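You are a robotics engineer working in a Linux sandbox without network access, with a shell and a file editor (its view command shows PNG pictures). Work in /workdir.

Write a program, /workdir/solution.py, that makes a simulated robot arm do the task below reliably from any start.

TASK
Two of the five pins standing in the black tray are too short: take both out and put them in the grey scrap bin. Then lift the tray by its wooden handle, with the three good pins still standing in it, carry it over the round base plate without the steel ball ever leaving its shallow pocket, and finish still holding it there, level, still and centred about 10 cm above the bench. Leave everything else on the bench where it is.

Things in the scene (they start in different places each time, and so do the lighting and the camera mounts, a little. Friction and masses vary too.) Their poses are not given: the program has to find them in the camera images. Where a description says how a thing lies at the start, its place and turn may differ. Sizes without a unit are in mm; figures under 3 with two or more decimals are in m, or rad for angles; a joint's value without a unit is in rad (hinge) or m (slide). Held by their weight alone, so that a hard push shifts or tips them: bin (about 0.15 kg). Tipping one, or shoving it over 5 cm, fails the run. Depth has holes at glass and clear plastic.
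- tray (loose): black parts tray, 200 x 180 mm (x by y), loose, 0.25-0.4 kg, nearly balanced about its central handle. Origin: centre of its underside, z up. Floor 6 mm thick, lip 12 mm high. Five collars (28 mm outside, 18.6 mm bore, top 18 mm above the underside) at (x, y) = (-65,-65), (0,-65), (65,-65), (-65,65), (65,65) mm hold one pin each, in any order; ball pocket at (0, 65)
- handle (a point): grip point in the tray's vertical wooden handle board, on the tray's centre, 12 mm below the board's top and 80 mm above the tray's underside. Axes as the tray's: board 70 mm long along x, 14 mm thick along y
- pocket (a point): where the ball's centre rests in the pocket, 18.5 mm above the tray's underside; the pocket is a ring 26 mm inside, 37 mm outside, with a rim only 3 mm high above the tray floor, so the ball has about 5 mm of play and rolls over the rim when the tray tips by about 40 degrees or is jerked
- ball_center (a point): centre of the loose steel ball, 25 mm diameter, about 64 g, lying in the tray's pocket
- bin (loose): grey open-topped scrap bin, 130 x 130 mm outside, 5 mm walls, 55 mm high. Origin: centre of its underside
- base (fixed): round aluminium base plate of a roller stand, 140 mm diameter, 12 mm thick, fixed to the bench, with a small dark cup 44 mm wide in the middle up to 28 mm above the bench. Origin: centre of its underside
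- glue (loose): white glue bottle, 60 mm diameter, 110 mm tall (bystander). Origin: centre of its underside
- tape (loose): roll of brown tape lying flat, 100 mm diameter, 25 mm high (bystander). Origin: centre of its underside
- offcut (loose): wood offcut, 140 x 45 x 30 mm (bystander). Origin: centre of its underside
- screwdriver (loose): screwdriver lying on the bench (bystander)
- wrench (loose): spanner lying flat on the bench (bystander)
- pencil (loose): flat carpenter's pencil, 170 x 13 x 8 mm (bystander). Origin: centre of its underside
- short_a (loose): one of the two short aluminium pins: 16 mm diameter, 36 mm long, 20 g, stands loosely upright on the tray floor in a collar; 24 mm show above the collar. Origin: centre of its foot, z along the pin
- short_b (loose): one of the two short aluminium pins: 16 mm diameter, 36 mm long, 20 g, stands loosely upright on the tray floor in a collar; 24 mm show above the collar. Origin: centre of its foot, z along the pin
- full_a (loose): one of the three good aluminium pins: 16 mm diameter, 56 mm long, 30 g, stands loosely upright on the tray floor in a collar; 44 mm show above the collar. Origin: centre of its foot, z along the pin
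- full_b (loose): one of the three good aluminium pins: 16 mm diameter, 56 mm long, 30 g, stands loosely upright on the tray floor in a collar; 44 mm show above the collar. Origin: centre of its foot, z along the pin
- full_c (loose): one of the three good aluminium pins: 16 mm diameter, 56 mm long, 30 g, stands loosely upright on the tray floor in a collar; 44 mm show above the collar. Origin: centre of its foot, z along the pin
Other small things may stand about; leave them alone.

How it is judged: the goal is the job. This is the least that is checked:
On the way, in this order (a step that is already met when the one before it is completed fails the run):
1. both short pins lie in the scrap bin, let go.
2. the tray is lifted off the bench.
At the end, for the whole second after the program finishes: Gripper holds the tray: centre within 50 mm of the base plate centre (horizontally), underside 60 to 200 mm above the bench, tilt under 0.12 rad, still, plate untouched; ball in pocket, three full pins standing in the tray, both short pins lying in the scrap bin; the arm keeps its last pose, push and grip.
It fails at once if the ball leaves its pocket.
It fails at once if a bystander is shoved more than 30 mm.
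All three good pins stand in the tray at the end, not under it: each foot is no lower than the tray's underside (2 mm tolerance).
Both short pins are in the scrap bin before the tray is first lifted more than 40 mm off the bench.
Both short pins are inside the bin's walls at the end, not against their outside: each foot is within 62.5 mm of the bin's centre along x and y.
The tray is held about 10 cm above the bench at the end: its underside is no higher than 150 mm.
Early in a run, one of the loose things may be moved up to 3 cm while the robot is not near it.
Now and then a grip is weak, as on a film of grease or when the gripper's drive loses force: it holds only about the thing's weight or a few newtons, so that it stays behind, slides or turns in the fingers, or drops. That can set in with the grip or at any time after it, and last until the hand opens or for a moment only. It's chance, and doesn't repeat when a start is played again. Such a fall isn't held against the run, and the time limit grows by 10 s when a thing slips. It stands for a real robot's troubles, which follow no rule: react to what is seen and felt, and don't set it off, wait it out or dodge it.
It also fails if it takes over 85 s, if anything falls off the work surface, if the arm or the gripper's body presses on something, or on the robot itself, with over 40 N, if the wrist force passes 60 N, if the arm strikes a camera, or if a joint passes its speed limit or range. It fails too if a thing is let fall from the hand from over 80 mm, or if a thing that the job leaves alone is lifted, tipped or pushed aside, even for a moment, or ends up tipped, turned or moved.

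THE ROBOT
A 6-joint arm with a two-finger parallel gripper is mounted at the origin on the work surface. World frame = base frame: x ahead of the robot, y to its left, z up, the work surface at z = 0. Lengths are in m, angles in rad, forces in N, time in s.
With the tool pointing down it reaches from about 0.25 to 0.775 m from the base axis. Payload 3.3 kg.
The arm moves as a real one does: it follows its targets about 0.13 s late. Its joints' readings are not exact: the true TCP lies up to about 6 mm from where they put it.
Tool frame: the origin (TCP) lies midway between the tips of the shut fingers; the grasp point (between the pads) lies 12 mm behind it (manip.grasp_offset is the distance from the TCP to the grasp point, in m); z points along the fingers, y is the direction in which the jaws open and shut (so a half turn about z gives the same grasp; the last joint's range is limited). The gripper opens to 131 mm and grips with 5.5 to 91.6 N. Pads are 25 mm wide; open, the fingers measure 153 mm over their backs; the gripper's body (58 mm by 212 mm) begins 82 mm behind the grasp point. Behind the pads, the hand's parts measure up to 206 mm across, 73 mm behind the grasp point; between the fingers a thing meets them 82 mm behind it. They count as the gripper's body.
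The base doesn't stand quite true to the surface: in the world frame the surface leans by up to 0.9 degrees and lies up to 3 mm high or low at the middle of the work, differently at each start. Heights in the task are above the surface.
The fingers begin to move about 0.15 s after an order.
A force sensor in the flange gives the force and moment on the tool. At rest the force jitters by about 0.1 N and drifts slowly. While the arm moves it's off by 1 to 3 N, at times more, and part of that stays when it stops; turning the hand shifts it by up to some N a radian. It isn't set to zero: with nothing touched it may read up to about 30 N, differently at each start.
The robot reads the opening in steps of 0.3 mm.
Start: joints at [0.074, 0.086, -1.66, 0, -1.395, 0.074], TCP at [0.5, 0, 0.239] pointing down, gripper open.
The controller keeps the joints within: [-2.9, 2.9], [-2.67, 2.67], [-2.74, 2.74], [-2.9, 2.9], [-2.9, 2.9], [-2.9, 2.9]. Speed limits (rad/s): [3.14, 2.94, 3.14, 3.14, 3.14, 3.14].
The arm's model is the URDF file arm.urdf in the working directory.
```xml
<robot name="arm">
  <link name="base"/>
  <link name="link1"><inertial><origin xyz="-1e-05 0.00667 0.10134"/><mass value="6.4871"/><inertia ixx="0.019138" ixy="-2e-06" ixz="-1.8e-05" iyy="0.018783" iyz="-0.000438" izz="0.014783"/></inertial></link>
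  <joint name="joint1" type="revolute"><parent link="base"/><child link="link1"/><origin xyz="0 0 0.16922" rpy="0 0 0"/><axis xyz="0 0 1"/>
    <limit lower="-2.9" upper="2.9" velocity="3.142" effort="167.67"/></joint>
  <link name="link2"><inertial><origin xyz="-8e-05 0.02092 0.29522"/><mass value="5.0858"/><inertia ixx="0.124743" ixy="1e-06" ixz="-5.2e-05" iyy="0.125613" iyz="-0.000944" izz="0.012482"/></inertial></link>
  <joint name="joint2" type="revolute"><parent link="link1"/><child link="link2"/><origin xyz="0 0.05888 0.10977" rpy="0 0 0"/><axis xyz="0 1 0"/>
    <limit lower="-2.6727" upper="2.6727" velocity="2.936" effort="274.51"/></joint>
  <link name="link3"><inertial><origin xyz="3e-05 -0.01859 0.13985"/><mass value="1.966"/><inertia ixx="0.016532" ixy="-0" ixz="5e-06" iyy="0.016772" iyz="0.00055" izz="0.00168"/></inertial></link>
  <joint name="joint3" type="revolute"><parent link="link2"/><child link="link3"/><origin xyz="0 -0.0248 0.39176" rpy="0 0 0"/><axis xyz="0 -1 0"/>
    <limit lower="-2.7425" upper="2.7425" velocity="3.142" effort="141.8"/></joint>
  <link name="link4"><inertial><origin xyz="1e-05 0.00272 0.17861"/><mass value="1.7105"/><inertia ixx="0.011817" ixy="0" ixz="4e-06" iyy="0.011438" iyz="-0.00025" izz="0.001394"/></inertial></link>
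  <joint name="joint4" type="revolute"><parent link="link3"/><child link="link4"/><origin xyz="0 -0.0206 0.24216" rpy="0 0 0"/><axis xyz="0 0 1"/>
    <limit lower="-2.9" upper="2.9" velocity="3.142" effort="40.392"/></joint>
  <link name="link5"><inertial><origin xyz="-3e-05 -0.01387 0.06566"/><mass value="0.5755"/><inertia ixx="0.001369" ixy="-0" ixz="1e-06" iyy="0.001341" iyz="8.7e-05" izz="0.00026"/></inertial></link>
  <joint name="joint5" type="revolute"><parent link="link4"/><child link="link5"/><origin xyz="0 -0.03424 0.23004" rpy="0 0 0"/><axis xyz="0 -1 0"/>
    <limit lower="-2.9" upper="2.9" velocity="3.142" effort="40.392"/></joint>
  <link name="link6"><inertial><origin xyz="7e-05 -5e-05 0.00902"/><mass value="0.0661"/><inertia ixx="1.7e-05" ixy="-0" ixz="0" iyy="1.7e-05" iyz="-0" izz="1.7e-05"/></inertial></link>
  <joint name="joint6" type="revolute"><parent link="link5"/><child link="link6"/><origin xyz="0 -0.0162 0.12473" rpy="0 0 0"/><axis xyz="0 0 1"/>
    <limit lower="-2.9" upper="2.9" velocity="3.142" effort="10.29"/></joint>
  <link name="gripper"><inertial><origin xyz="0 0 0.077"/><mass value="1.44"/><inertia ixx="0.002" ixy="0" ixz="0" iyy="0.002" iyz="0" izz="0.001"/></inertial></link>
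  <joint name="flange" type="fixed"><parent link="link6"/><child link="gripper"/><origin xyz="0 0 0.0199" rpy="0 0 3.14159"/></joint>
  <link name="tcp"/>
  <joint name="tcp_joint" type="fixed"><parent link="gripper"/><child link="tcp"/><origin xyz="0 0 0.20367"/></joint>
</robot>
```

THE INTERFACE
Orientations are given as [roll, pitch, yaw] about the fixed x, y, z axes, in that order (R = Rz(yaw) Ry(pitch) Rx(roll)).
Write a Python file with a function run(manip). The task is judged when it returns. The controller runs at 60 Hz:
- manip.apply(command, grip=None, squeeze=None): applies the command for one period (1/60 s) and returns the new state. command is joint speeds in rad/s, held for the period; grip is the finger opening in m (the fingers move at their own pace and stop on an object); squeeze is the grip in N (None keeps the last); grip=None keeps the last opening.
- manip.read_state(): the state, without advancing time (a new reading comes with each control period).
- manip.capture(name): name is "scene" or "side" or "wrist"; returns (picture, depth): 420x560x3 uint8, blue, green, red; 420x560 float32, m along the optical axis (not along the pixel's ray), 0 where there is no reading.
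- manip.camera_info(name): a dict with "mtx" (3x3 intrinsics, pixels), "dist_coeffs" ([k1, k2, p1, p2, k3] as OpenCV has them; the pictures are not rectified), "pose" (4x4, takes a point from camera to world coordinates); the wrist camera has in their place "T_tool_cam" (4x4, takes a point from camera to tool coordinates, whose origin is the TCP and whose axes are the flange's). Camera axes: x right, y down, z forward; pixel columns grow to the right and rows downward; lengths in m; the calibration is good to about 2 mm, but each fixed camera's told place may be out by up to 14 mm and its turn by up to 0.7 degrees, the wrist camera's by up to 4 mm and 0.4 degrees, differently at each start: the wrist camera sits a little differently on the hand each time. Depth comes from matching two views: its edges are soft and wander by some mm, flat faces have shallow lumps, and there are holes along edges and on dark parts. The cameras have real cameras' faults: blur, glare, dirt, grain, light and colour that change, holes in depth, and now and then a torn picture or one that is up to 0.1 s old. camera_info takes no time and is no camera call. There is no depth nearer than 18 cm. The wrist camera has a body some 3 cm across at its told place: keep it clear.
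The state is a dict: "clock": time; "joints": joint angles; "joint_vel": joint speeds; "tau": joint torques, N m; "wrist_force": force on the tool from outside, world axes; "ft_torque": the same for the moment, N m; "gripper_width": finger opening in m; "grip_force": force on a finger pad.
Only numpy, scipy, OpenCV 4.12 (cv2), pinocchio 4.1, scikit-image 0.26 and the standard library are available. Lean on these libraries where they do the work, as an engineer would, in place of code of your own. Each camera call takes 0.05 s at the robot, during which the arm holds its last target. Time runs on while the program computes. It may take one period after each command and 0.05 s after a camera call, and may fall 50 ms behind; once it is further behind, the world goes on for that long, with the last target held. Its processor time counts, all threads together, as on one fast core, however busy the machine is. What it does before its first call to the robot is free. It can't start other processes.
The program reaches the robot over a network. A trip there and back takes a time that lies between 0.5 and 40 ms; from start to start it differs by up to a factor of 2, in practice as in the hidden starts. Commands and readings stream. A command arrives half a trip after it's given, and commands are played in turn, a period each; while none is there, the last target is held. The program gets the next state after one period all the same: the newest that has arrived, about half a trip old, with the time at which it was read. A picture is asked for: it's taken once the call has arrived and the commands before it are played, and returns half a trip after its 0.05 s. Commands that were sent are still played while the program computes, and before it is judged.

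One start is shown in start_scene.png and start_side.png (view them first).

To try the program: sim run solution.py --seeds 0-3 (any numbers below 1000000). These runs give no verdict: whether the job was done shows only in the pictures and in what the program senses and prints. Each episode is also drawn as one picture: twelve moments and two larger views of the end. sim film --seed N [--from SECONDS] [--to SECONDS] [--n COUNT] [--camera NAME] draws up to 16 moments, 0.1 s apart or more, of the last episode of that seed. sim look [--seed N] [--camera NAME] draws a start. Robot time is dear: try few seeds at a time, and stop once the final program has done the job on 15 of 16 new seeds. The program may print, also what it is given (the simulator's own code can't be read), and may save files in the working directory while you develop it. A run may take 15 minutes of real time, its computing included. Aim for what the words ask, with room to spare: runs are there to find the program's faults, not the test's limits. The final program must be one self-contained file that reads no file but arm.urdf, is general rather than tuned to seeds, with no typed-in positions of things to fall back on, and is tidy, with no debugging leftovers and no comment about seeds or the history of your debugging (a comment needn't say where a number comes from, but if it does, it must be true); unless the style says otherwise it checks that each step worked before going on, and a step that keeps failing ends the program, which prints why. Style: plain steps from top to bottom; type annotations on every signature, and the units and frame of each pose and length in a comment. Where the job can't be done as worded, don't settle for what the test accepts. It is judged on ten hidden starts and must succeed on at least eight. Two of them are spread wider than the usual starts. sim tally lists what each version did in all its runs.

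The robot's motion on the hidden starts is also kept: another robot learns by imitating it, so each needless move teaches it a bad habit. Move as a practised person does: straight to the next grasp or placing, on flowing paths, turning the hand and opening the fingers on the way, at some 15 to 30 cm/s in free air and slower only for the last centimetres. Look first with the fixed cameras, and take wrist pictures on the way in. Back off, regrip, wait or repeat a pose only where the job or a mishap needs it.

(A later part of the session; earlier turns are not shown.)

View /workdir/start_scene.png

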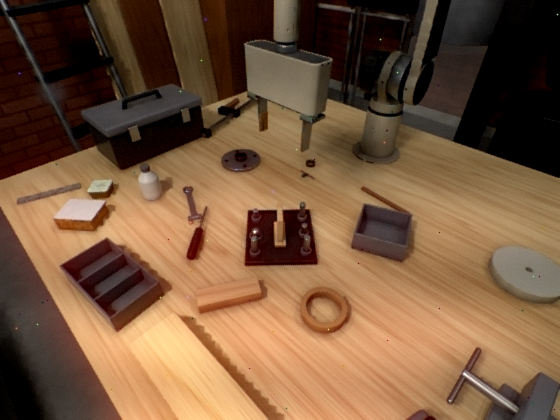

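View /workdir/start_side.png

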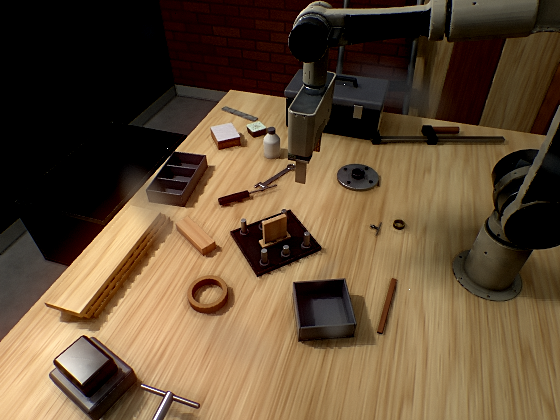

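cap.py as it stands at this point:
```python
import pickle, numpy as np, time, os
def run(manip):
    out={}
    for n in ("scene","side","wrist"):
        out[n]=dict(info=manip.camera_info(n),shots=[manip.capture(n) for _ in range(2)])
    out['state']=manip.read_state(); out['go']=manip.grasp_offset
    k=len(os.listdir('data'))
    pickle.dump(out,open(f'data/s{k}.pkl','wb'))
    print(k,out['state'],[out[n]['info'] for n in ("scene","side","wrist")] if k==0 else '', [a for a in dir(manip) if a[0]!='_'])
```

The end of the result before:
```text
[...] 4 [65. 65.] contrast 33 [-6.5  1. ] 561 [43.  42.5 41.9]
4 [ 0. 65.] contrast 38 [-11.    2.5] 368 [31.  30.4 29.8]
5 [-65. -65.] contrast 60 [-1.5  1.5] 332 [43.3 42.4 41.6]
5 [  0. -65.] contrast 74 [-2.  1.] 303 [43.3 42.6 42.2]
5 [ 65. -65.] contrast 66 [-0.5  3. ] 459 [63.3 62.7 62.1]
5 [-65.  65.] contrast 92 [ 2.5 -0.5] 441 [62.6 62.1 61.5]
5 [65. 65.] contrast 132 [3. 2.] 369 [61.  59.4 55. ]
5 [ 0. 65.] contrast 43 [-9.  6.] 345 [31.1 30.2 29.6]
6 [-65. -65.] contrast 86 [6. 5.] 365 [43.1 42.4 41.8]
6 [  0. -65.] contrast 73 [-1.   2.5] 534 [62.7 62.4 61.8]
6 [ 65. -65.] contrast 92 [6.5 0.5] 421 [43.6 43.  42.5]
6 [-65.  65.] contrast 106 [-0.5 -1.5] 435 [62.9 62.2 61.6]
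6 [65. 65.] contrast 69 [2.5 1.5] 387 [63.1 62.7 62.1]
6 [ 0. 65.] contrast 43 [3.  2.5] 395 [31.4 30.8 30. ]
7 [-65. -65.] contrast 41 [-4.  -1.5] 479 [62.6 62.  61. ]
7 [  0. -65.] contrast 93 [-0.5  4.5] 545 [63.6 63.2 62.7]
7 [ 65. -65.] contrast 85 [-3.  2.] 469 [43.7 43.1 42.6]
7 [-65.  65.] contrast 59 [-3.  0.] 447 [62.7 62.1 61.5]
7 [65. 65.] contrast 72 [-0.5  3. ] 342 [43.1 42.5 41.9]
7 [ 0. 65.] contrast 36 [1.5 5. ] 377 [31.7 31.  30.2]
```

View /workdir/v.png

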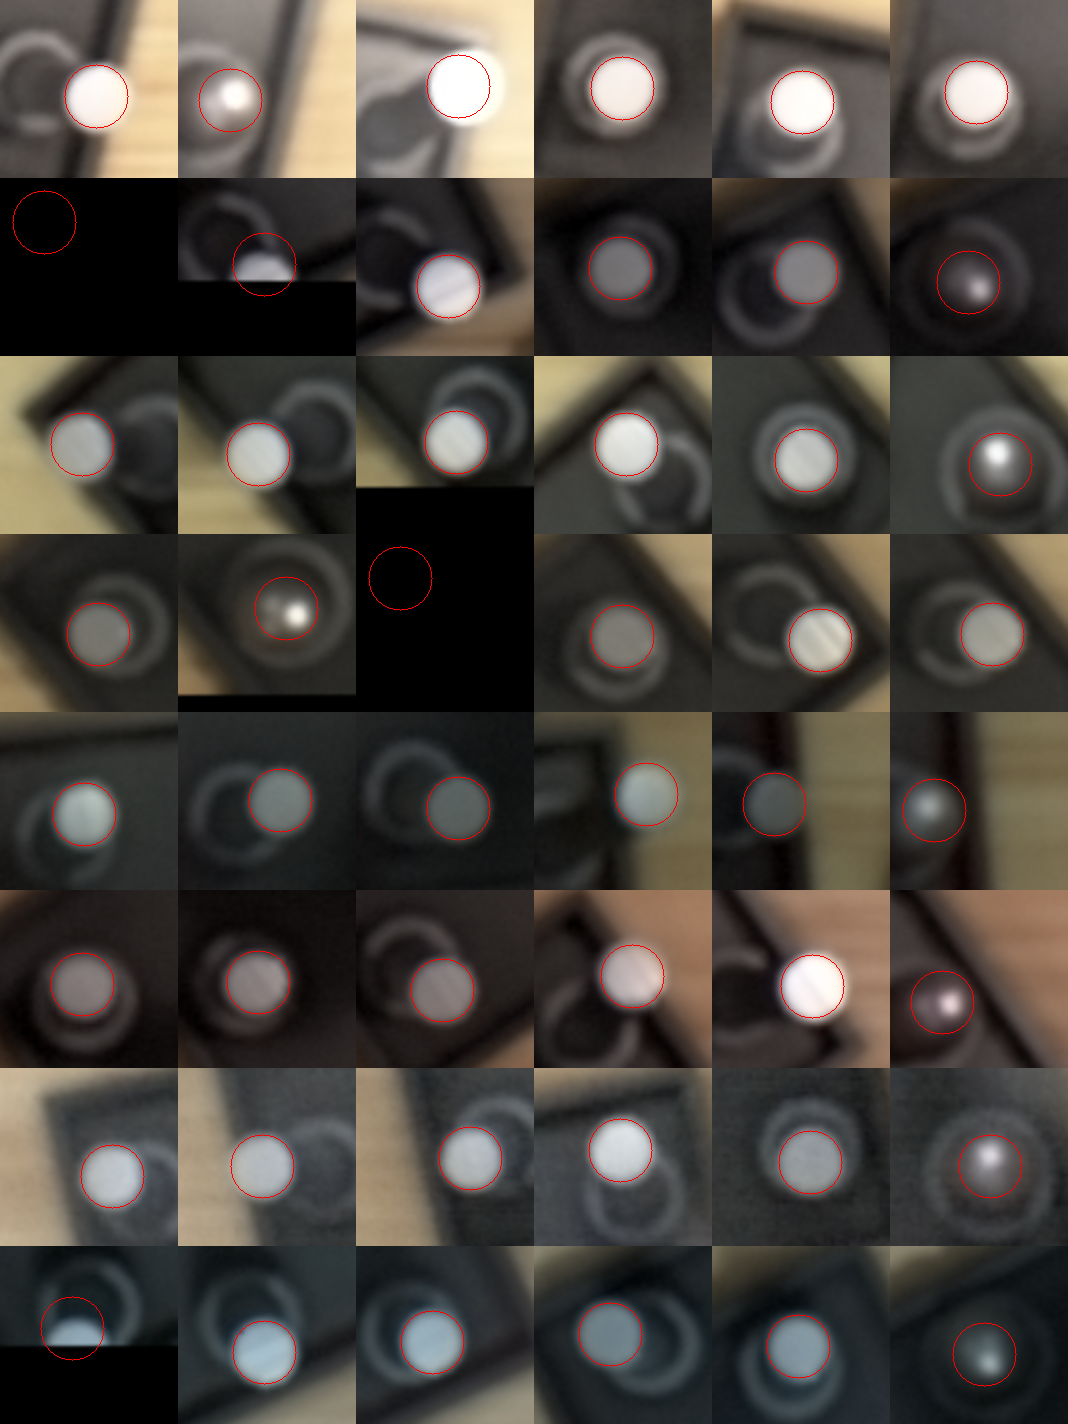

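```bash
cd /workdir; cat > solution.py <<'E'
"""Put the two short pins in the scrap bin, then hold the tray over the base plate.

Lengths are in m, angles in rad, forces in N, times in s. Unless a comment says otherwise,
positions are in the bench frame: the world frame, tilted and shifted so that the bench is z = 0.
A "place" is (x, y, yaw) of a thing on the bench. A "pose" is (x, y, z, yaw) of the TCP with the
tool pointing down; the jaws close across the direction given by the yaw.
"""
from __future__ import annotations

from dataclasses import dataclass
from typing import Any, Callable

import cv2
import numpy as np
import pinocchio as pin
from scipy.ndimage import convolve1d
from scipy.spatial.transform import Rotation

Array = np.ndarray
Bands = list[tuple[Array, float, float]]  # regions of a shape: (mask, lowest, highest height in m)
Profile = Callable[[Array, Array], Array]  # tool-frame x, y -> underside's height over the TCP, m

# Things. Tray frame, m: five collars, then the ball's pocket.
SITES = 0.065 * np.array([[-1, -1], [0, -1], [1, -1], [-1, 1], [1, 1], [0, 1]])
POCKET = 5
# Heights over the bench, m.
COLLAR_TOP, BALL_TOP, SHORT_TOP, FULL_TOP, BIN_TOP = 0.018, 0.031, 0.042, 0.062, 0.055
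TRAY_FLOOR = 0.006
PIN_DIAMETER, HANDLE_THICKNESS = 0.016, 0.014  # m

# Heights of the TCP over the bench, m.
LOOK_Z, PIN_GRASP_Z, RELEASE_Z, HANDLE_GRASP_Z = 0.18, 0.024, 0.060, 0.058
LOOK_AHEAD = 0.055  # m along tool x, from the TCP to the middle of the wrist camera's free view
HOLD_HEIGHT, HOLD_HEIGHT_MAX = 0.100, 0.135  # m, tray's underside over the bench
OPENING = 0.038  # m between the pads on the way to a grasp
PIN_SQUEEZE, HANDLE_SQUEEZE = 25.0, 70.0  # N

PERIOD = 1 / 60  # s
FAST, CARRY, SLOW = 0.28, 0.20, 0.08  # m/s: free air, with the tray, last centimetres
TURN_RATE = 1.3  # rad/s
BUMP_FORCE = 18.0  # N
TRIES = 4

# Top-down height maps: heights in m on a grid whose first axis is x.
CELL = 0.004  # m
MAP_ORIGIN = np.array([0.0, -0.72])  # m, centre of cell (0, 0)
MAP_SHAPE = (240, 360)
MAP_CEILING = 0.20  # m; higher points are the robot's
UNSEEN = -1.0


class StepFailed(Exception):
    """A step could not be done; the message says why."""


# ---------------------------------------------------------------- geometry

def turn(yaw: float) -> Array:
    """2x2 rotation by yaw (rad)."""
    return np.array([[np.cos(yaw), -np.sin(yaw)], [np.sin(yaw), np.cos(yaw)]])


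def nearest_yaw(yaw: float, wanted: float) -> float:
    """The angle nearest to `wanted` that differs from `yaw` by half turns (rad)."""
    return yaw + np.pi * round((wanted - yaw) / np.pi)


def transform(frame: Array, points: Array) -> Array:
    """Apply a 4x4 transform to Nx3 points (m)."""
    return points @ frame[:3, :3].T + frame[:3, 3]


def to_local(xy: Array, origin: Array, yaw: float) -> Array:
    """Nx2 bench points (m) in the flat frame at `origin` (m) turned by `yaw` (rad)."""
    return (xy - origin[:2]) @ turn(yaw)


def at_height(pose: Array, z: float) -> Array:
    """The same pose with the TCP at height z (m)."""
    return np.array([pose[0], pose[1], z, pose[3]])


def fit_plane(points: Array) -> Array:
    """(a, b, c) of the plane z = a x + b y + c (m) that most of the Nx3 points lie in."""
    if len(points) < 100:
        raise StepFailed("too little depth in the picture")
    rows = np.c_[points[:, :2], np.ones(len(points))]
    plane = np.array([0.0, 0.0, np.median(points[:, 2])])
    for tolerance in (0.02, 0.01, 0.005, 0.003, 0.003):
        near = np.abs(points[:, 2] - rows @ plane) < tolerance
        plane = np.linalg.lstsq(rows[near], points[near, 2], rcond=None)[0]
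    return plane


# ---------------------------------------------------------------- the arm

class Arm:
    """Streams smooth tool motions to the joints, and works the gripper."""

    def __init__(self, manip: Any, model: pin.Model) -> None:
        self.manip, self.model, self.data = manip, model, model.createData()
        self.tcp = model.getFrameId("tcp")
        self.state = manip.read_state()
        self.joints = np.array(self.state["joints"])  # rad, the controller's target
        self.set_bench(np.zeros(3))

    def set_bench(self, plane: Array) -> None:
        """Define the bench frame from the bench's plane (a, b, c) in the world frame."""
        self.bench = np.eye(4)  # bench frame -> world frame
        self.bench[:3, :3] = Rotation.from_rotvec([plane[1], -plane[0], 0.0]).as_matrix()
        self.bench[2, 3] = plane[2]
        tool = self.tool_frame()
        self.pose = np.append(tool[:3, 3], np.arctan2(tool[1, 0], tool[0, 0]))  # the target pose

    def tool_frame(self) -> Array:
        """4x4 transform from the tool frame to the bench frame, from the joint readings."""
        pin.framesForwardKinematics(self.model, self.data, np.array(self.state["joints"]))
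        return np.linalg.inv(self.bench) @ self.data.oMf[self.tcp].homogeneous

    def step(self, pose: Array) -> None:
        """Send the TCP to a nearby pose within one period."""
        goal = np.diag([1.0, -1.0, -1.0, 1.0])
        goal[:2, :2] = turn(pose[3]) @ goal[:2, :2]
        goal[:3, 3] = pose[:3]
        jacobian = pin.computeFrameJacobian(self.model, self.data, self.joints, self.tcp)
        pin.framesForwardKinematics(self.model, self.data, self.joints)
        error = pin.log6(self.data.oMf[self.tcp].actInv(pin.SE3(self.bench @ goal))).vector
        speeds = np.linalg.solve(jacobian.T @ jacobian + 1e-5 * np.eye(6), jacobian.T @ error) / PERIOD
        speeds /= max(1.0, np.max(np.abs(speeds) / (0.7 * self.model.velocityLimit)))
        joints = self.joints + speeds * PERIOD
        if np.any(np.abs(joints) > self.model.upperPositionLimit - 0.02):
            raise StepFailed("the pose is outside the joints' range")
        self.joints, self.pose = joints, np.array(pose)
        self.state = self.manip.apply(speeds)

    def move(self, legs: list[tuple[Array, float]], blend: float = 0.45,
             alarm: Callable[[], bool] = lambda: False) -> bool:
        """Flow along straight legs (end pose, speed in m/s), their corners rounded over `blend` s.

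        Returns False if it stopped early, at a bump or because `alarm` went off.
        """
        corners = np.array([self.pose] + [pose for pose, _ in legs])
        steps = np.diff(corners, axis=0)
        durations = np.maximum(np.linalg.norm(steps[:, :3], axis=1) / [speed for _, speed in legs],
                               np.abs(steps[:, 3]) / TURN_RATE)
        times = np.append(0.0, np.cumsum(durations + 1e-6))
        ticks = np.arange(-blend / 2, times[-1] + blend / 2 + PERIOD, PERIOD)
        window = np.hanning(2 * round(blend / PERIOD / 2) + 1)
        path = np.column_stack([np.interp(ticks, times, column) for column in corners.T])
        path = convolve1d(path, window / window.sum(), axis=0, mode="nearest")

        free_force = np.array(self.state["wrist_force"])
        for i, pose in enumerate(path):
            self.step(pose)
            if np.linalg.norm(self.state["wrist_force"] - free_force) > BUMP_FORCE:
                for back in path[max(i - 12, 0):i][::-2]:
                    self.step(back)
                return False
            if alarm():
                for tick in i + np.cumsum(np.linspace(1.0, 0.0, round(0.6 * blend / PERIOD))):
                    self.step(np.array([np.interp(tick, np.arange(len(path)), c) for c in path.T]))
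                return False
        return True

    def wait(self, done: Callable[[], bool], timeout: float) -> bool:
        """Hold the pose until `done`, for at most `timeout` s."""
        for _ in range(round(timeout / PERIOD)):
            if done():
                return True
            self.step(self.pose)
        return done()

    def settle(self) -> None:
        """Let the arm catch up with its target."""
        self.wait(lambda: np.abs(self.state["joint_vel"]).max() < 0.02, 0.6)

    def order_fingers(self, opening: float, squeeze: float | None = None) -> None:
        """Start the fingers towards an opening (m), with a squeeze (N)."""
        self.state = self.manip.apply(np.zeros(6), grip=opening, squeeze=squeeze)

    def holds(self, thickness: float) -> bool:
        """Whether the pads are as far apart as a thing of this thickness (m) keeps them."""
        return abs(self.state["gripper_width"] - thickness) < 0.005

    def grip(self, thickness: float, squeeze: float) -> bool:
        """Close with `squeeze` (N); True if a thing of this thickness (m) is between the pads."""
        self.order_fingers(0.0, squeeze)
        self.wait(lambda: self.state["grip_force"] > 0.7 * squeeze
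                  or self.state["gripper_width"] < thickness / 2, 1.2)
        return self.holds(thickness)

    def release(self) -> None:
        """Open until the pads are clear of what they held."""
        width = self.state["gripper_width"]
        self.order_fingers(max(OPENING, width + 0.012))
        if not self.wait(lambda: self.state["gripper_width"] > width + 0.005, 1.5):
            raise StepFailed("the gripper does not open")


# ---------------------------------------------------------------- cameras

class Camera:
    """One of the colour and depth cameras."""

    def __init__(self, manip: Any, name: str) -> None:
        info = manip.camera_info(name)
        self.manip, self.name = manip, name
        self.matrix, self.distortion = info["mtx"], info["dist_coeffs"]
        # Camera frame -> tool frame for the wrist camera, -> world frame for the fixed ones.
        self.mount = np.array(info["T_tool_cam" if name == "wrist" else "pose"])
        x, y = cv2.initInverseRectificationMap(self.matrix, self.distortion, np.eye(3), np.eye(3),
                                               (560, 420), cv2.CV_32FC1)
        self.rays = np.dstack([x, y, np.ones_like(x)]).reshape(-1, 3)

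    def capture(self) -> tuple[Array, Array]:
        """The picture, and Nx3 camera-frame points (m) without those smeared across depth edges."""
        picture, depth = self.manip.capture(self.name)
        block = np.ones((3, 3), np.uint8)
        jump = cv2.dilate(depth, block) - cv2.erode(np.where(depth > 0, depth, np.inf), block)
        good = np.flatnonzero((depth > 0) & (jump < 0.04 * depth))
        return picture, self.rays[good] * depth.ravel()[good, None]


@dataclass
class View:
    """A capture, measured against the bench as it shows in that same capture."""

    picture: Array
    camera: Camera
    frame: Array  # 4x4, camera frame -> bench frame
    plane: Array  # (a, b, c): the bench appears at z = a x + b y + c, m
    points: Array  # Nx3, m: x, y and the height over that plane

    def floor(self, xy: Array) -> float:
        """The z (m) at which the bench appears at xy (m)."""
        return float(self.plane[:2] @ xy[:2] + self.plane[2])


def make_view(camera: Camera, picture: Array, points: Array, frame: Array) -> View:
    """Take camera-frame points (m) to the bench frame by `frame` and level them."""
    points = transform(frame, points)
    sample = points[::23]
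    plane = fit_plane(sample[(np.abs(sample[:, 2]) < 0.04) & (np.hypot(*sample[:, :2].T) < 0.9)])
    points[:, 2] -= points[:, :2] @ plane[:2] + plane[2]
    return View(picture, camera, frame, plane, points)


def take_view(arm: Arm, camera: Camera) -> View:
    """Capture from where the camera is now."""
    picture, points = camera.capture()
    arm.state = arm.manip.read_state()
    carrier = arm.tool_frame() if camera.name == "wrist" else np.linalg.inv(arm.bench)
    return make_view(camera, picture, points, carrier @ camera.mount)


def calibrate_wrist(camera: Camera, points: Array) -> None:
    """Shift the wrist camera's mount so that the open fingertips it sees lie where they are."""
    front_edge = 0.0115  # m along tool x, as the fingertips show in depth
    points = transform(camera.mount, points)
    tips = [points[(points[:, 2] < 0.004) & (side * points[:, 1] > 0.03)] for side in (-1, 1)]
    if min(map(len, tips)) > 40:
        front = np.mean([np.percentile(tip[:, 0], 97) for tip in tips])
        middle = (np.percentile(tips[0][:, 1], 90) + np.percentile(tips[1][:, 1], 10)) / 2
        camera.mount[:2, 3] -= np.clip([front - front_edge, middle], -0.005, 0.005)


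# ---------------------------------------------------------------- height maps

def height_map(points: Array) -> Array:
    """The greatest height (m) of the Nx3 points in each cell; small gaps are filled."""
    i, j = np.round((points[:, :2] - MAP_ORIGIN) / CELL).astype(int).T
    keep = (i >= 0) & (j >= 0) & (i < MAP_SHAPE[0]) & (j < MAP_SHAPE[1]) & (points[:, 2] < MAP_CEILING)
    heights = np.full(MAP_SHAPE, UNSEEN, np.float32)
    np.maximum.at(heights.ravel(), (i * MAP_SHAPE[1] + j)[keep], points[keep, 2].astype(np.float32))
    return overlay(heights, cv2.morphologyEx(heights, cv2.MORPH_CLOSE, np.ones((3, 3), np.uint8)))


def overlay(top: Array, under: Array) -> Array:
    """The map `top`, with its unseen cells taken from `under`."""
    return np.where(top > UNSEEN, top, under)


def cell_centres(mask: Array) -> Array:
    """Nx2 positions (m) of a map's masked cells."""
    return MAP_ORIGIN + CELL * np.argwhere(mask)


def correlate(image: Array, kernel: Array) -> Array:
    """Sum of products for each position of the kernel inside the image."""
    return cv2.matchTemplate(image.astype(np.float32), kernel.astype(np.float32), cv2.TM_CCORR)


def misalignment(heights: Array, reference: Array) -> Array:
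    """The shift (x, y in m) that best lays one map on another."""
    span = 8  # cells
    inner = reference[span:-span, span:-span]
    a, b = np.clip(heights, 0.0, 0.03), np.clip(inner, 0.0, 0.03)
    power = correlate(a * a, inner > UNSEEN) * correlate(heights > UNSEEN, b * b)
    score = correlate(a, b) / np.sqrt(np.maximum(power, 1e-9))
    if score.max() < 0.6:
        return np.zeros(2)
    return CELL * (span - np.array(np.unravel_index(score.argmax(), score.shape)))


def tray_shape(x: Array, y: Array) -> Bands:
    """Handle, pins and ball, floor and the bench around, at tray-frame x, y (m)."""
    to_site = np.hypot(np.minimum(np.abs(x), np.abs(np.abs(x) - 0.065)), np.abs(y) - 0.065)
    to_handle = np.maximum(np.abs(x) - 0.035, np.abs(y) - 0.007)
    to_edge = np.maximum(np.abs(x) - 0.100, np.abs(y) - 0.090)
    return [(to_handle < 0, 0.07, 0.105),
            (to_site < 0.012, 0.015, 0.07),
            ((to_edge < 0) & (to_site > 0.02) & (to_handle > 0.015), 0.004, 0.016),
            ((to_edge > 0.003) & (to_edge < 0.015), -0.006, 0.004)]


def bin_shape(x: Array, y: Array) -> Bands:
    """Rim, floor and the bench around, at bin-frame x, y (m)."""
    to_edge = np.maximum(np.abs(x), np.abs(y)) - 0.065
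    return [((to_edge > -0.006) & (to_edge < 0.001), 0.036, 0.065),
            (to_edge < -0.02, -0.002, 0.025),
            ((to_edge > 0.012) & (to_edge < 0.028), -0.006, 0.025)]


def plate_shape(x: Array, y: Array) -> Bands:
    """Cup, plate and the bench around, at x, y (m) from the plate's centre."""
    radius = np.hypot(x, y)
    return [(radius < 0.018, 0.016, 0.034),
            ((radius > 0.03) & (radius < 0.068), 0.008, 0.017),
            ((radius > 0.075) & (radius < 0.09), -0.006, 0.006)]


def match(heights: Array, shape: Callable[[Array, Array], Bands], yaws: Array,
          centre: Array, reach: float) -> tuple[Array, float]:
    """The shape's best place within `reach` (m) of `centre` (m), and its score (1 is perfect)."""
    half, span = 39, round(reach / CELL)  # cells
    middle = np.round((centre[:2] - MAP_ORIGIN) / CELL)
    size = 2 * (half + span) + 1
    window = cv2.warpAffine(heights, np.c_[np.eye(2), half + span - middle[::-1]], (size, size),
                            flags=cv2.INTER_NEAREST, borderValue=UNSEEN)
    grid = CELL * np.mgrid[-half:half + 1, -half:half + 1]
    votes = [np.where((window > low) & (window < high), 1, -1) * (window > UNSEEN)
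             for _, low, high in shape(*grid)]
    best_place, best_score = np.zeros(3), -np.inf
    for yaw in yaws:
        bands = shape(*np.tensordot(turn(-yaw), grid, 1))
        score = np.mean([correlate(vote, mask / mask.sum()) for vote, (mask, _, _) in zip(votes, bands)], 0)
        if score.max() > best_score:
            cell = middle - span + np.unravel_index(score.argmax(), score.shape)
            best_place, best_score = np.append(MAP_ORIGIN + CELL * cell, yaw), float(score.max())
    return best_place, best_score


class Scene:
    """The cameras, and a height map of the whole bench made from them."""

    def __init__(self, arm: Arm) -> None:
        self.arm = arm
        self.wrist = Camera(arm.manip, "wrist")
        self.fixed = [Camera(arm.manip, "scene"), Camera(arm.manip, "side")]
        views = [take_view(arm, camera) for camera in self.fixed]
        picture, points = self.wrist.capture()
        calibrate_wrist(self.wrist, points)
        close = make_view(self.wrist, picture, points, arm.tool_frame() @ self.wrist.mount)
        arm.set_bench(close.plane)
        # The fixed cameras' told places are rough: lay their maps on the wrist camera's.
        close_map = height_map(close.points)
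        maps = []
        for view in views:
            shift = misalignment(height_map(view.points), close_map)
            view.camera.mount[:2, 3] += shift
            maps.append(height_map(view.points + np.append(shift, 0.0)))
        self.heights = overlay(close_map, np.maximum(*maps))

    def survey(self) -> Array:
        """A fresh map from the fixed cameras, with the cells under the hand left unseen."""
        heights = np.maximum(*[height_map(take_view(self.arm, camera).points) for camera in self.fixed])
        seen = heights > UNSEEN
        x, y = np.abs(to_local(cell_centres(seen), self.arm.pose, self.arm.pose[3]).T)
        heights[seen] = np.where((x < 0.06) & (y < 0.13), UNSEEN, heights[seen])
        return heights

    def find(self, name: str, shape: Callable[[Array, Array], Bands], yaws: Array) -> Array:
        """The place of a shape anywhere in front of the robot."""
        for _ in range(TRIES):
            place, score = match(self.heights, shape, yaws, np.array([0.3, 0.0]), 0.56)
            if score > 0.45:
                return place
            self.heights = overlay(self.survey(), self.heights)
        raise StepFailed(f"cannot find the {name}")

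    def obstacles(self, ignored: Array | None = None) -> Array:
        """Nx3 tops of the things on the bench (m), without the tray at place `ignored`."""
        heights = cv2.medianBlur(self.heights, 3)
        tops = np.c_[cell_centres(heights > 0.02), heights[heights > 0.02]]
        if ignored is not None:
            tops = tops[np.any(np.abs(to_local(tops[:, :2], ignored, ignored[2])) > (0.11, 0.10), axis=1)]
        return tops


def hand_profile(margin: float, opening: float = OPENING, hanging: float = 0.0) -> Profile:
    """The hand, widened by `margin`, with a pin that hangs `hanging` below the TCP (all m)."""
    def underside(x: Array, y: Array) -> Array:
        x, y = np.abs(x) - margin, np.abs(y) - margin
        fingers = np.clip((y - opening / 2 - 0.006) / 0.31, 0.0, 0.084)
        lowest = np.where(x < 0.013, np.where(y < 0.018, -hanging, fingers), 0.084)
        return np.where((x < 0.029) & (y < 0.106), lowest, np.inf)
    return underside


def tray_profile(x: Array, y: Array) -> Array:
    """The carried tray, with room at its sides; x, y in m in the tool frame."""
    gap = np.hypot(np.maximum(np.abs(x) - 0.100, 0.0), np.maximum(np.abs(y) - 0.090, 0.0))
    return np.where(gap < 0.025, -HANDLE_GRASP_Z, np.inf)


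def touching_height(tops: Array, profile: Profile, start: Array, end: Array) -> float:
    """The TCP height (m) at which the profile would graze something between two poses."""
    middle, reach = (start + end)[:2] / 2, np.linalg.norm((end - start)[:2]) / 2
    tops = tops[np.linalg.norm(tops[:, :2] - middle, axis=1) < reach + 0.17]
    return max(np.max(tops[:, 2] - profile(*to_local(tops[:, :2], pose, pose[3]).T), initial=0.0)
               for pose in np.linspace(start, end, 1 + int(reach / 0.01)))


# ---------------------------------------------------------------- reading the tray

@dataclass
class Tray:
    """The tray as the wrist camera last saw it."""

    place: Array  # x, y (m), yaw (rad)
    tops: Array  # m over the bench: the highest point at each of SITES
    centres: Array  # 6x2, m: the centre of each pin's top, or the site where no pin stands
    view: View

    def pins(self, top: float) -> list[int]:
        """The collars whose content is `top` (m) high."""
        return [site for site in range(POCKET) if abs(self.tops[site] - top) < 0.007]

    def has_ball(self) -> bool:
        """Whether the ball shows in its pocket."""
        return abs(self.tops[POCKET] - BALL_TOP) < 0.005


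def site_positions(place: Array) -> Array:
    """6x2 bench positions (m) of the SITES of a tray at this place."""
    return place[:2] + SITES @ turn(place[2]).T


def site_tops(points: Array, place: Array) -> Array:
    """The height (m) of what stands at each of the SITES; 0 where there is no depth."""
    points = points[(points[:, 2] > 0.012) & (points[:, 2] < 0.075)]
    tops = np.zeros(len(SITES))
    for site, xy in enumerate(site_positions(place)):
        heights = np.sort(points[np.hypot(*(points[:, :2] - xy).T) < 0.013, 2])
        tops[site] = heights[-6] if len(heights) >= 6 else 0.0
    return tops


def pin_centre(view: View, guess: Array, top: float) -> Array:
    """Centre (x, y in m) of the bright end of a pin `top` (m) high that stands near `guess` (m)."""
    pixel = 0.0005  # m, in a patch seen from straight above
    x, y = pixel * np.mgrid[-36:37, -36:37] + guess[:, None, None]
    patch = np.c_[x.ravel(), y.ravel(), np.full(x.size, top + view.floor(guess))]
    pixels = cv2.projectPoints(transform(np.linalg.inv(view.frame), patch), np.zeros(3), np.zeros(3),
                               view.camera.matrix, view.camera.distortion)[0]
    grey = cv2.remap(view.picture, pixels.reshape(*x.shape, 2).astype(np.float32), None, cv2.INTER_LINEAR).min(2)
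    radius = pixel * np.hypot(*np.mgrid[-22:23, -22:23])
    disc = radius < PIN_DIAMETER / 2
    ring = ~disc & (radius < 0.011)
    score = correlate(grey, disc / disc.sum() - ring / ring.sum())
    return guess + pixel * (np.array(np.unravel_index(score.argmax(), score.shape)) - score.shape[0] // 2)


def read_tray(view: View, guess: Array, oriented: bool) -> Tray | None:
    """Measure the tray near the place `guess`; unless `oriented`, its yaw may be half a turn out."""
    heights = height_map(view.points)
    place, _ = match(heights, tray_shape, guess[2] + np.radians([-20, -10, 0, 10, 20]), guess, 0.048)
    place, score = match(heights, tray_shape, place[2] + np.radians([-4, -2, 0, 2, 4]), place, 0.008)
    if score < 0.45:
        return None
    tops = site_tops(view.points, place)
    if not oriented and tops[1] < tops[POCKET]:
        place[2] += np.pi
        tops = site_tops(view.points, place)
    tray = Tray(place, tops, site_positions(place), view)
    for top in (SHORT_TOP, FULL_TOP):
        for site in tray.pins(top):
            tray.centres[site] = pin_centre(view, tray.centres[site], top)

    # The pins' centres give the place more finely than the depth does.
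    standing = tray.pins(SHORT_TOP) + tray.pins(FULL_TOP)
    if len(standing) < 3:
        return None
    seen, model = tray.centres[standing] @ (1, 1j), SITES[standing] @ (1, 1j)
    yaw = float(np.angle(np.vdot(model - model.mean(), seen - seen.mean())))
    origin = tray.centres[standing].mean(0) - turn(yaw) @ SITES[standing].mean(0)
    tray.place = np.append(origin, yaw)
    misfit = np.linalg.norm(site_positions(tray.place)[standing] - tray.centres[standing], axis=1)
    return tray if misfit.max() < 0.004 else None


# ---------------------------------------------------------------- steps

def hand_yaw(arm: Arm, yaw: float, xy: Array) -> float:
    """Of the hand's two yaws (rad) along `yaw`, the nearer that keeps the wrist in range at xy (m)."""
    bearing = np.arctan2(xy[1], xy[0])
    return nearest_yaw(yaw, np.clip(arm.pose[3], bearing - 0.3, bearing + 0.3))


def go_look(arm: Arm, scene: Scene, xy: Array, yaw: float) -> View:
    """Bring the wrist camera over xy (m), with the hand at `yaw` (rad), and capture."""
    pose = np.array([*(xy[:2] - turn(yaw) @ (LOOK_AHEAD, 0.0)), LOOK_Z, yaw])
    legs = [(pose, FAST)]
    safe_z = 0.025 + touching_height(scene.obstacles(), hand_profile(0.015), arm.pose, pose)
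    if arm.pose[2] < safe_z:
        legs.insert(0, (at_height(arm.pose, min(safe_z, LOOK_Z)), FAST))
    if not arm.move(legs):
        raise StepFailed("the hand bumped into something in free air")
    arm.settle()
    return take_view(arm, scene.wrist)


def inspect_tray(arm: Arm, scene: Scene, guess: Array, short: list[int] | None) -> Tray:
    """Look at the tray until the ball, three good pins and the expected short pins show.

    `short` lists the collars that must still hold short pins; None at first, when any two do.
    """
    problem = ""
    for shift in 0.02 * np.array([[0, 0], [0, 1], [0, -1], [1, 0]]):  # m; another angle cures glare
        yaw = hand_yaw(arm, guess[2], guess)
        view = go_look(arm, scene, guess[:2] + turn(yaw) @ shift, yaw)
        tray = read_tray(view, guess, oriented=short is not None)
        if tray is None:
            problem = "cannot make out the tray"
            continue
        guess, found = tray.place, tray.pins(SHORT_TOP)
        shorts_seen = len(found) == 2 if short is None else set(short) <= set(found)
        if tray.has_ball() and len(tray.pins(FULL_TOP)) == 3 and shorts_seen:
            return tray
        problem = f"unexpected heights at the collars and the pocket: {np.round(1000 * tray.tops)} mm"
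    raise StepFailed(problem)


@dataclass
class Grasp:
    """How to take a short pin."""

    pose: Array  # x, y, z (m), yaw (rad)
    thickness: float  # m between the pads once they hold it


def collar_grasp(arm: Arm, tray: Tray, site: int) -> Grasp:
    """The grasp of the short pin that stands in a collar."""
    xy = tray.centres[site]
    return Grasp(np.array([*xy, PIN_GRASP_Z + tray.view.floor(xy), arm.pose[3]]), PIN_DIAMETER)


def reach_down(arm: Arm, scene: Scene, pose: Array, opening: float) -> bool:
    """Swing in over a grasp pose and down onto it, setting the fingers (m) on the way."""
    arm.order_fingers(opening)
    safe_z = 0.02 + touching_height(scene.obstacles(), hand_profile(0.01), arm.pose, pose)
    over = at_height(pose, min(max(safe_z, pose[2] + 0.07), arm.pose[2]))
    return arm.move([(over, FAST), (at_height(pose, pose[2] + 0.02), 0.75 * FAST), (pose, SLOW)])


def carry_to_bin(arm: Arm, scene: Scene, grasp: Grasp, bin_place: Array) -> bool:
    """Lift the gripped pin and lower it into the mouth of the bin; False if it is lost on the way."""
    tops, profile = scene.obstacles(), hand_profile(0.02, hanging=0.022)
    bearing = np.arctan2(bin_place[1], bin_place[0])
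    yaw = np.clip(arm.pose[3], bearing - 2.2, bearing + 2.2)
    options = [np.array([*bin_place[:2], RELEASE_Z, yaw + change]) for change in (0.0, 0.4, -0.4, 0.8, -0.8)]
    tall = tops[tops[:, 2] > BIN_TOP + 0.02]
    goal = min(options, key=lambda pose: max(touching_height(tall, hand_profile(0.025), pose, pose), 0.045))
    travel_z = 0.02 + touching_height(tops, profile, arm.pose, goal)
    return arm.move([(at_height(arm.pose, arm.pose[2] + 0.015), SLOW), (at_height(arm.pose, travel_z), FAST),
                     (at_height(goal, travel_z), FAST), (goal, 0.6 * FAST)],
                    alarm=lambda: not arm.holds(grasp.thickness))


def centre_over_bin(arm: Arm, scene: Scene, guess: Array) -> Array:
    """Check that the bin is under the hand, following it if it was moved; returns its place."""
    for _ in range(TRIES):
        heights = height_map(take_view(arm, scene.wrist).points)
        place, score = match(heights, bin_shape, guess[2] + np.radians([-20, -10, 0, 10, 20]), guess, 0.048)
        if score > 0.2:
            if np.linalg.norm(place[:2] - arm.pose[:2]) > 0.025:
                arm.move([(np.append(place[:2], arm.pose[2:]), 2 * SLOW)])
            return place
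        arm.settle()
    raise StepFailed("the bin is not under the hand")


def scrap_pin(arm: Arm, scene: Scene, tray: Tray, site: int, bin_place: Array) -> Array:
    """Take the short pin from a collar and let it go in the bin; returns the bin's place."""
    grasp = collar_grasp(arm, tray, site)
    for _ in range(TRIES):
        if (reach_down(arm, scene, grasp.pose, grasp.thickness + 0.022)
                and arm.grip(grasp.thickness, PIN_SQUEEZE) and carry_to_bin(arm, scene, grasp, bin_place)):
            bin_place = centre_over_bin(arm, scene, bin_place)
            if arm.holds(grasp.thickness):
                arm.release()
                return bin_place
        print("The pin is not in the hand; looking for it.")
        arm.release()
        tray = inspect_tray(arm, scene, tray.place, [site])
        grasp = collar_grasp(arm, tray, site)
    raise StepFailed("a short pin keeps getting away")


def plan_carry(scene: Scene, tray: Tray, start: Array, plate: Array) -> list[tuple[Array, float]]:
    """Legs that take the tray from the grasp pose `start` to its hold over the plate (m)."""
    tops, room = scene.obstacles(ignored=tray.place), 0.02  # m under the tray
    bearing = np.arctan2(plate[1], plate[0])
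    yaw = np.clip(start[3], bearing - 2.2, bearing + 2.2)
    options = [np.array([*plate[:2], start[2] + HOLD_HEIGHT, yaw + change])
               for change in (0.0, 0.25, -0.25, 0.5, -0.5, 0.75, -0.75)]
    for pose in options:
        pose[2] = max(pose[2], room + touching_height(tops, tray_profile, pose, pose))
    goal = min(options, key=lambda pose: pose[2])
    if goal[2] - start[2] > HOLD_HEIGHT_MAX:
        raise StepFailed("there is no room for the tray over the plate")
    travel_z = max(goal[2], room + touching_height(tops, tray_profile, start, goal))
    return [(at_height(start, start[2] + 0.01), 0.6 * SLOW), (at_height(start, travel_z), 0.75 * CARRY),
            (at_height(goal, travel_z), CARRY), (goal, SLOW)]


def tray_in_hand(scene: Scene) -> tuple[float, float]:
    """How far the held tray has slid down (m) and tilted (rad) since it was gripped."""
    points = transform(scene.wrist.mount, scene.wrist.capture()[1][::5])
    x, y, z = points.T
    floor_z = HANDLE_GRASP_Z - TRAY_FLOOR  # m along tool z
    plane = fit_plane(points[(np.abs(x) < 0.09) & (np.abs(y) < 0.08) & (np.abs(z - floor_z - 0.015) < 0.04)])
    return plane[2] - floor_z, float(np.hypot(*plane[:2]))


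def hold_tray_over_plate(arm: Arm, scene: Scene, tray: Tray) -> None:
    """Grip the handle, carry the tray over the plate and check that it hangs level there."""
    pose = np.array([*tray.place[:2], HANDLE_GRASP_Z + tray.view.floor(tray.place),
                     nearest_yaw(tray.place[2], arm.pose[3])])
    if not reach_down(arm, scene, pose, OPENING):
        raise StepFailed("bump")
    arm.order_fingers(0.0, HANDLE_SQUEEZE)
    scene.heights = overlay(scene.survey(), scene.heights)
    plate = scene.find("base plate", plate_shape, np.zeros(1))
    legs = plan_carry(scene, tray, pose, plate)
    if not arm.grip(HANDLE_THICKNESS, HANDLE_SQUEEZE):
        raise StepFailed("grip")
    ok = arm.move(legs, blend=0.8, alarm=lambda: not arm.holds(HANDLE_THICKNESS))
    arm.settle()
    print(ok, legs[-1], legs[1], tray_in_hand(scene))


def do_job(arm: Arm) -> None:
    """The whole job, step by step."""
    scene = Scene(arm)
    tray_place = scene.find("tray", tray_shape, np.radians(np.arange(0, 180, 10)))
    bin_place = scene.find("scrap bin", bin_shape, np.radians(np.arange(0, 90, 10)))

    tray = inspect_tray(arm, scene, tray_place, None)
    short = sorted(tray.pins(SHORT_TOP), key=lambda site: np.linalg.norm(tray.centres[site] - arm.pose[:2]))
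    while short:
        scene.heights = overlay(height_map(tray.view.points), scene.heights)
        bin_place = scrap_pin(arm, scene, tray, short.pop(0), bin_place)
        tray = inspect_tray(arm, scene, tray.place, short)
    hold_tray_over_plate(arm, scene, tray)


def run(manip: Any) -> None:
    """Entry point."""
    cv2.setNumThreads(1)
    model = pin.buildModelFromUrdf("arm.urdf")
    try:
        do_job(Arm(manip, model))
        print("Done: the short pins are in the bin and the tray is held over the plate.")
    except StepFailed as failure:
        print(f"Stopped: {failure}.")
E
cat > mkdev.py <<'E'
import sys
src=open('solution.py').read()
extra=sys.argv[1] if len(sys.argv)>1 else ''
src+='''
import pickle, os, time
np.set_printoptions(precision=4,suppress=True,linewidth=200)
HOOK=None
class Rec:
    def __init__(s,m): s.m=m; s.log=[]; s.shots=[]; s.info={}; s.grasp_offset=m.grasp_offset; s.ev=[]; s.phase=''
    def read_state(s): return s.m.read_state()
    def camera_info(s,n): s.info[n]=s.m.camera_info(n); return s.info[n]
    def capture(s,n):
        r=s.m.capture(n); s.shots.append((n,s.m.read_state(),r)); return r
    def apply(s,c,grip=None,squeeze=None):
        if HOOK: grip,squeeze=HOOK(s,grip,squeeze)
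        st=s.m.apply(c,grip=grip,squeeze=squeeze); s.log.append((np.array(c),grip,squeeze,st)); return st
_run=run
def wrap(name,show):
    f=globals()[name]
    def g(*a,**k):
        t=R.read_state()['clock']; R.phase=name; R.t0=t; r=f(*a,**k); R.phase=''
        R.ev.append((name,t,R.read_state()['clock']))
        if show: print('%.2f-%.2f'%R.ev[-1][1:],name,show(r))
        return r
    globals()[name]=g
wrap('read_tray',lambda t:t and (t.place,(t.tops*1000).round(),'floor %.4f'%t.view.floor(t.place),(1000*np.linalg.norm(site_positions(t.place)-t.centres,axis=1)).round(1)))
for n in ('reach_down','carry_to_bin','centre_over_bin','tray_in_hand','find_stray','plan_carry'):
    if n in globals(): wrap(n,(lambda r:r) if n!='plan_carry' else (lambda r:(r[1][0][2].round(3),r[-1][0])))
'''+(open(extra).read() if extra else '')+'''
def run(manip):
    global R
    R=Rec(manip)
    try: _run(R)
    finally:
        name='rec/%d.pkl'%(time.time()*1000%1e9); print(name,'t=%.1f'%R.read_state()['clock'])
        pickle.dump(dict(log=R.log,shots=R.shots,info=R.info,ev=R.ev),open(name,'wb'))
'''
open('dev.py','w').write(src)
E
mkdir -p rec; python3 mkdev.py; sim run dev.py --seeds 0-1; ls pics
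```

```text
seed 0: ran (25.18 s, 0.33 s of it while the program computed)
  peaks (forces smoothed over 0.04 s; joint_speed as a share of its limit): {'wrist_N': 8.36, 'joint_speed': 0.27}
  printed:
    1.62-1.62 read_tray (array([ 0.5314,  0.0895, -0.2248]), array([43., 43., 63., 63., 63., 31.]), 'floor -0.0010', array([0.5, 0.2, 0.4, 0.2, 0.3, 1.3]))
    1.62-3.26 reach_down True
    3.58-7.22 carry_to_bin True
    7.22-7.29 centre_over_bin [0.424 0.356 0.   ]
    9.62-9.62 read_tray (array([ 0.5297,  0.0892, -0.2392]), array([17., 43., 63., 63., 63., 31.]), 'floor -0.0007', array([2.6, 0.2, 0.1, 0.2, 0.4, 2.8]))
    9.62-11.32 reach_down True
    11.64-15.28 carry_to_bin True
    15.28-15.34 centre_over_bin [0.424 0.356 0.   ]
    17.61-17.61 read_tray (array([ 0.5279,  0.0896, -0.2609]), array([17., 19., 64., 62., 63., 31.]), 'floor -0.0006', array([0.8, 1.6, 0.3, 0.2, 0.3, 2.1]))
    17.61-19.02 reach_down True
    19.18-19.18 plan_carry (np.float64(0.186), array([ 0.556 , -0.368 ,  0.1574, -1.0109]))
    23.81-23.88 tray_in_hand (np.float64(0.001085045836597312), 0.004476480059049624)
    True (array([ 0.556 , -0.368 ,  0.1574, -1.0109]), 0.08) (array([ 0.5279,  0.0896,  0.1856, -0.2609]), 0.15000000000000002) (np.float64(0.001085045836597312), 0.004476480059049624)
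    Done: the short pins are in the bin and the tray is held over the plate.
    rec/214548865.pkl t=23.9
seed 1: ran (24.99 s, 0.31 s of it while the program computed)
  peaks (forces smoothed over 0.04 s; joint_speed as a share of its limit): {'wrist_N': 7.67, 'joint_speed': 0.26}
  printed:
    1.59-1.59 read_tray (array([0.5309, 0.1419, 0.1016]), array([43., 63., 63., 63., 43., 31.]), 'floor -0.0009', array([0.5, 0.3, 0.3, 0.2, 0.3, 2.2]))
    1.64-3.26 reach_down True
    3.56-7.29 carry_to_bin True
    7.29-7.35 centre_over_bin [ 0.58   -0.292   0.3491]
    10.20-10.20 read_tray (array([0.5288, 0.1412, 0.0829]), array([18., 63., 63., 63., 44., 31.]), 'floor -0.0008', array([1.9, 0.3, 0.3, 0.2, 0.3, 1.2]))
    10.20-12.07 reach_down True
    12.37-15.62 carry_to_bin True
    15.62-15.68 centre_over_bin [ 0.58   -0.292   0.3491]
    18.57-18.57 read_tray (array([0.5268, 0.141 , 0.1016]), array([18., 63., 63., 63., 19., 31.]), 'floor -0.0010', array([3. , 0.2, 0.4, 0.3, 0.1, 1.2]))
    18.57-19.99 reach_down True
    20.14-20.14 plan_carry (np.float64(0.157), array([0.392 , 0.448 , 0.157 , 0.1016]))
    23.62-23.69 tray_in_hand (np.float64(0.0007462165852438335), 0.005509515724970726)
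    True (array([0.392 , 0.448 , 0.157 , 0.1016]), 0.08) (array([0.5268, 0.141 , 0.157 , 0.1016]), 0.15000000000000002) (np.float64(0.0007462165852438335), 0.005509515724970726)
    Done: the short pins are in the bin and the tray is held over the plate.
    rec/214547042.pkl t=23.7
seed 0 drawn, picture: /workdir/pics/film_10_0.png
seed 1 drawn, picture: /workdir/pics/film_10_1.png
2 run
film_10_0.png
film_10_1.png
```

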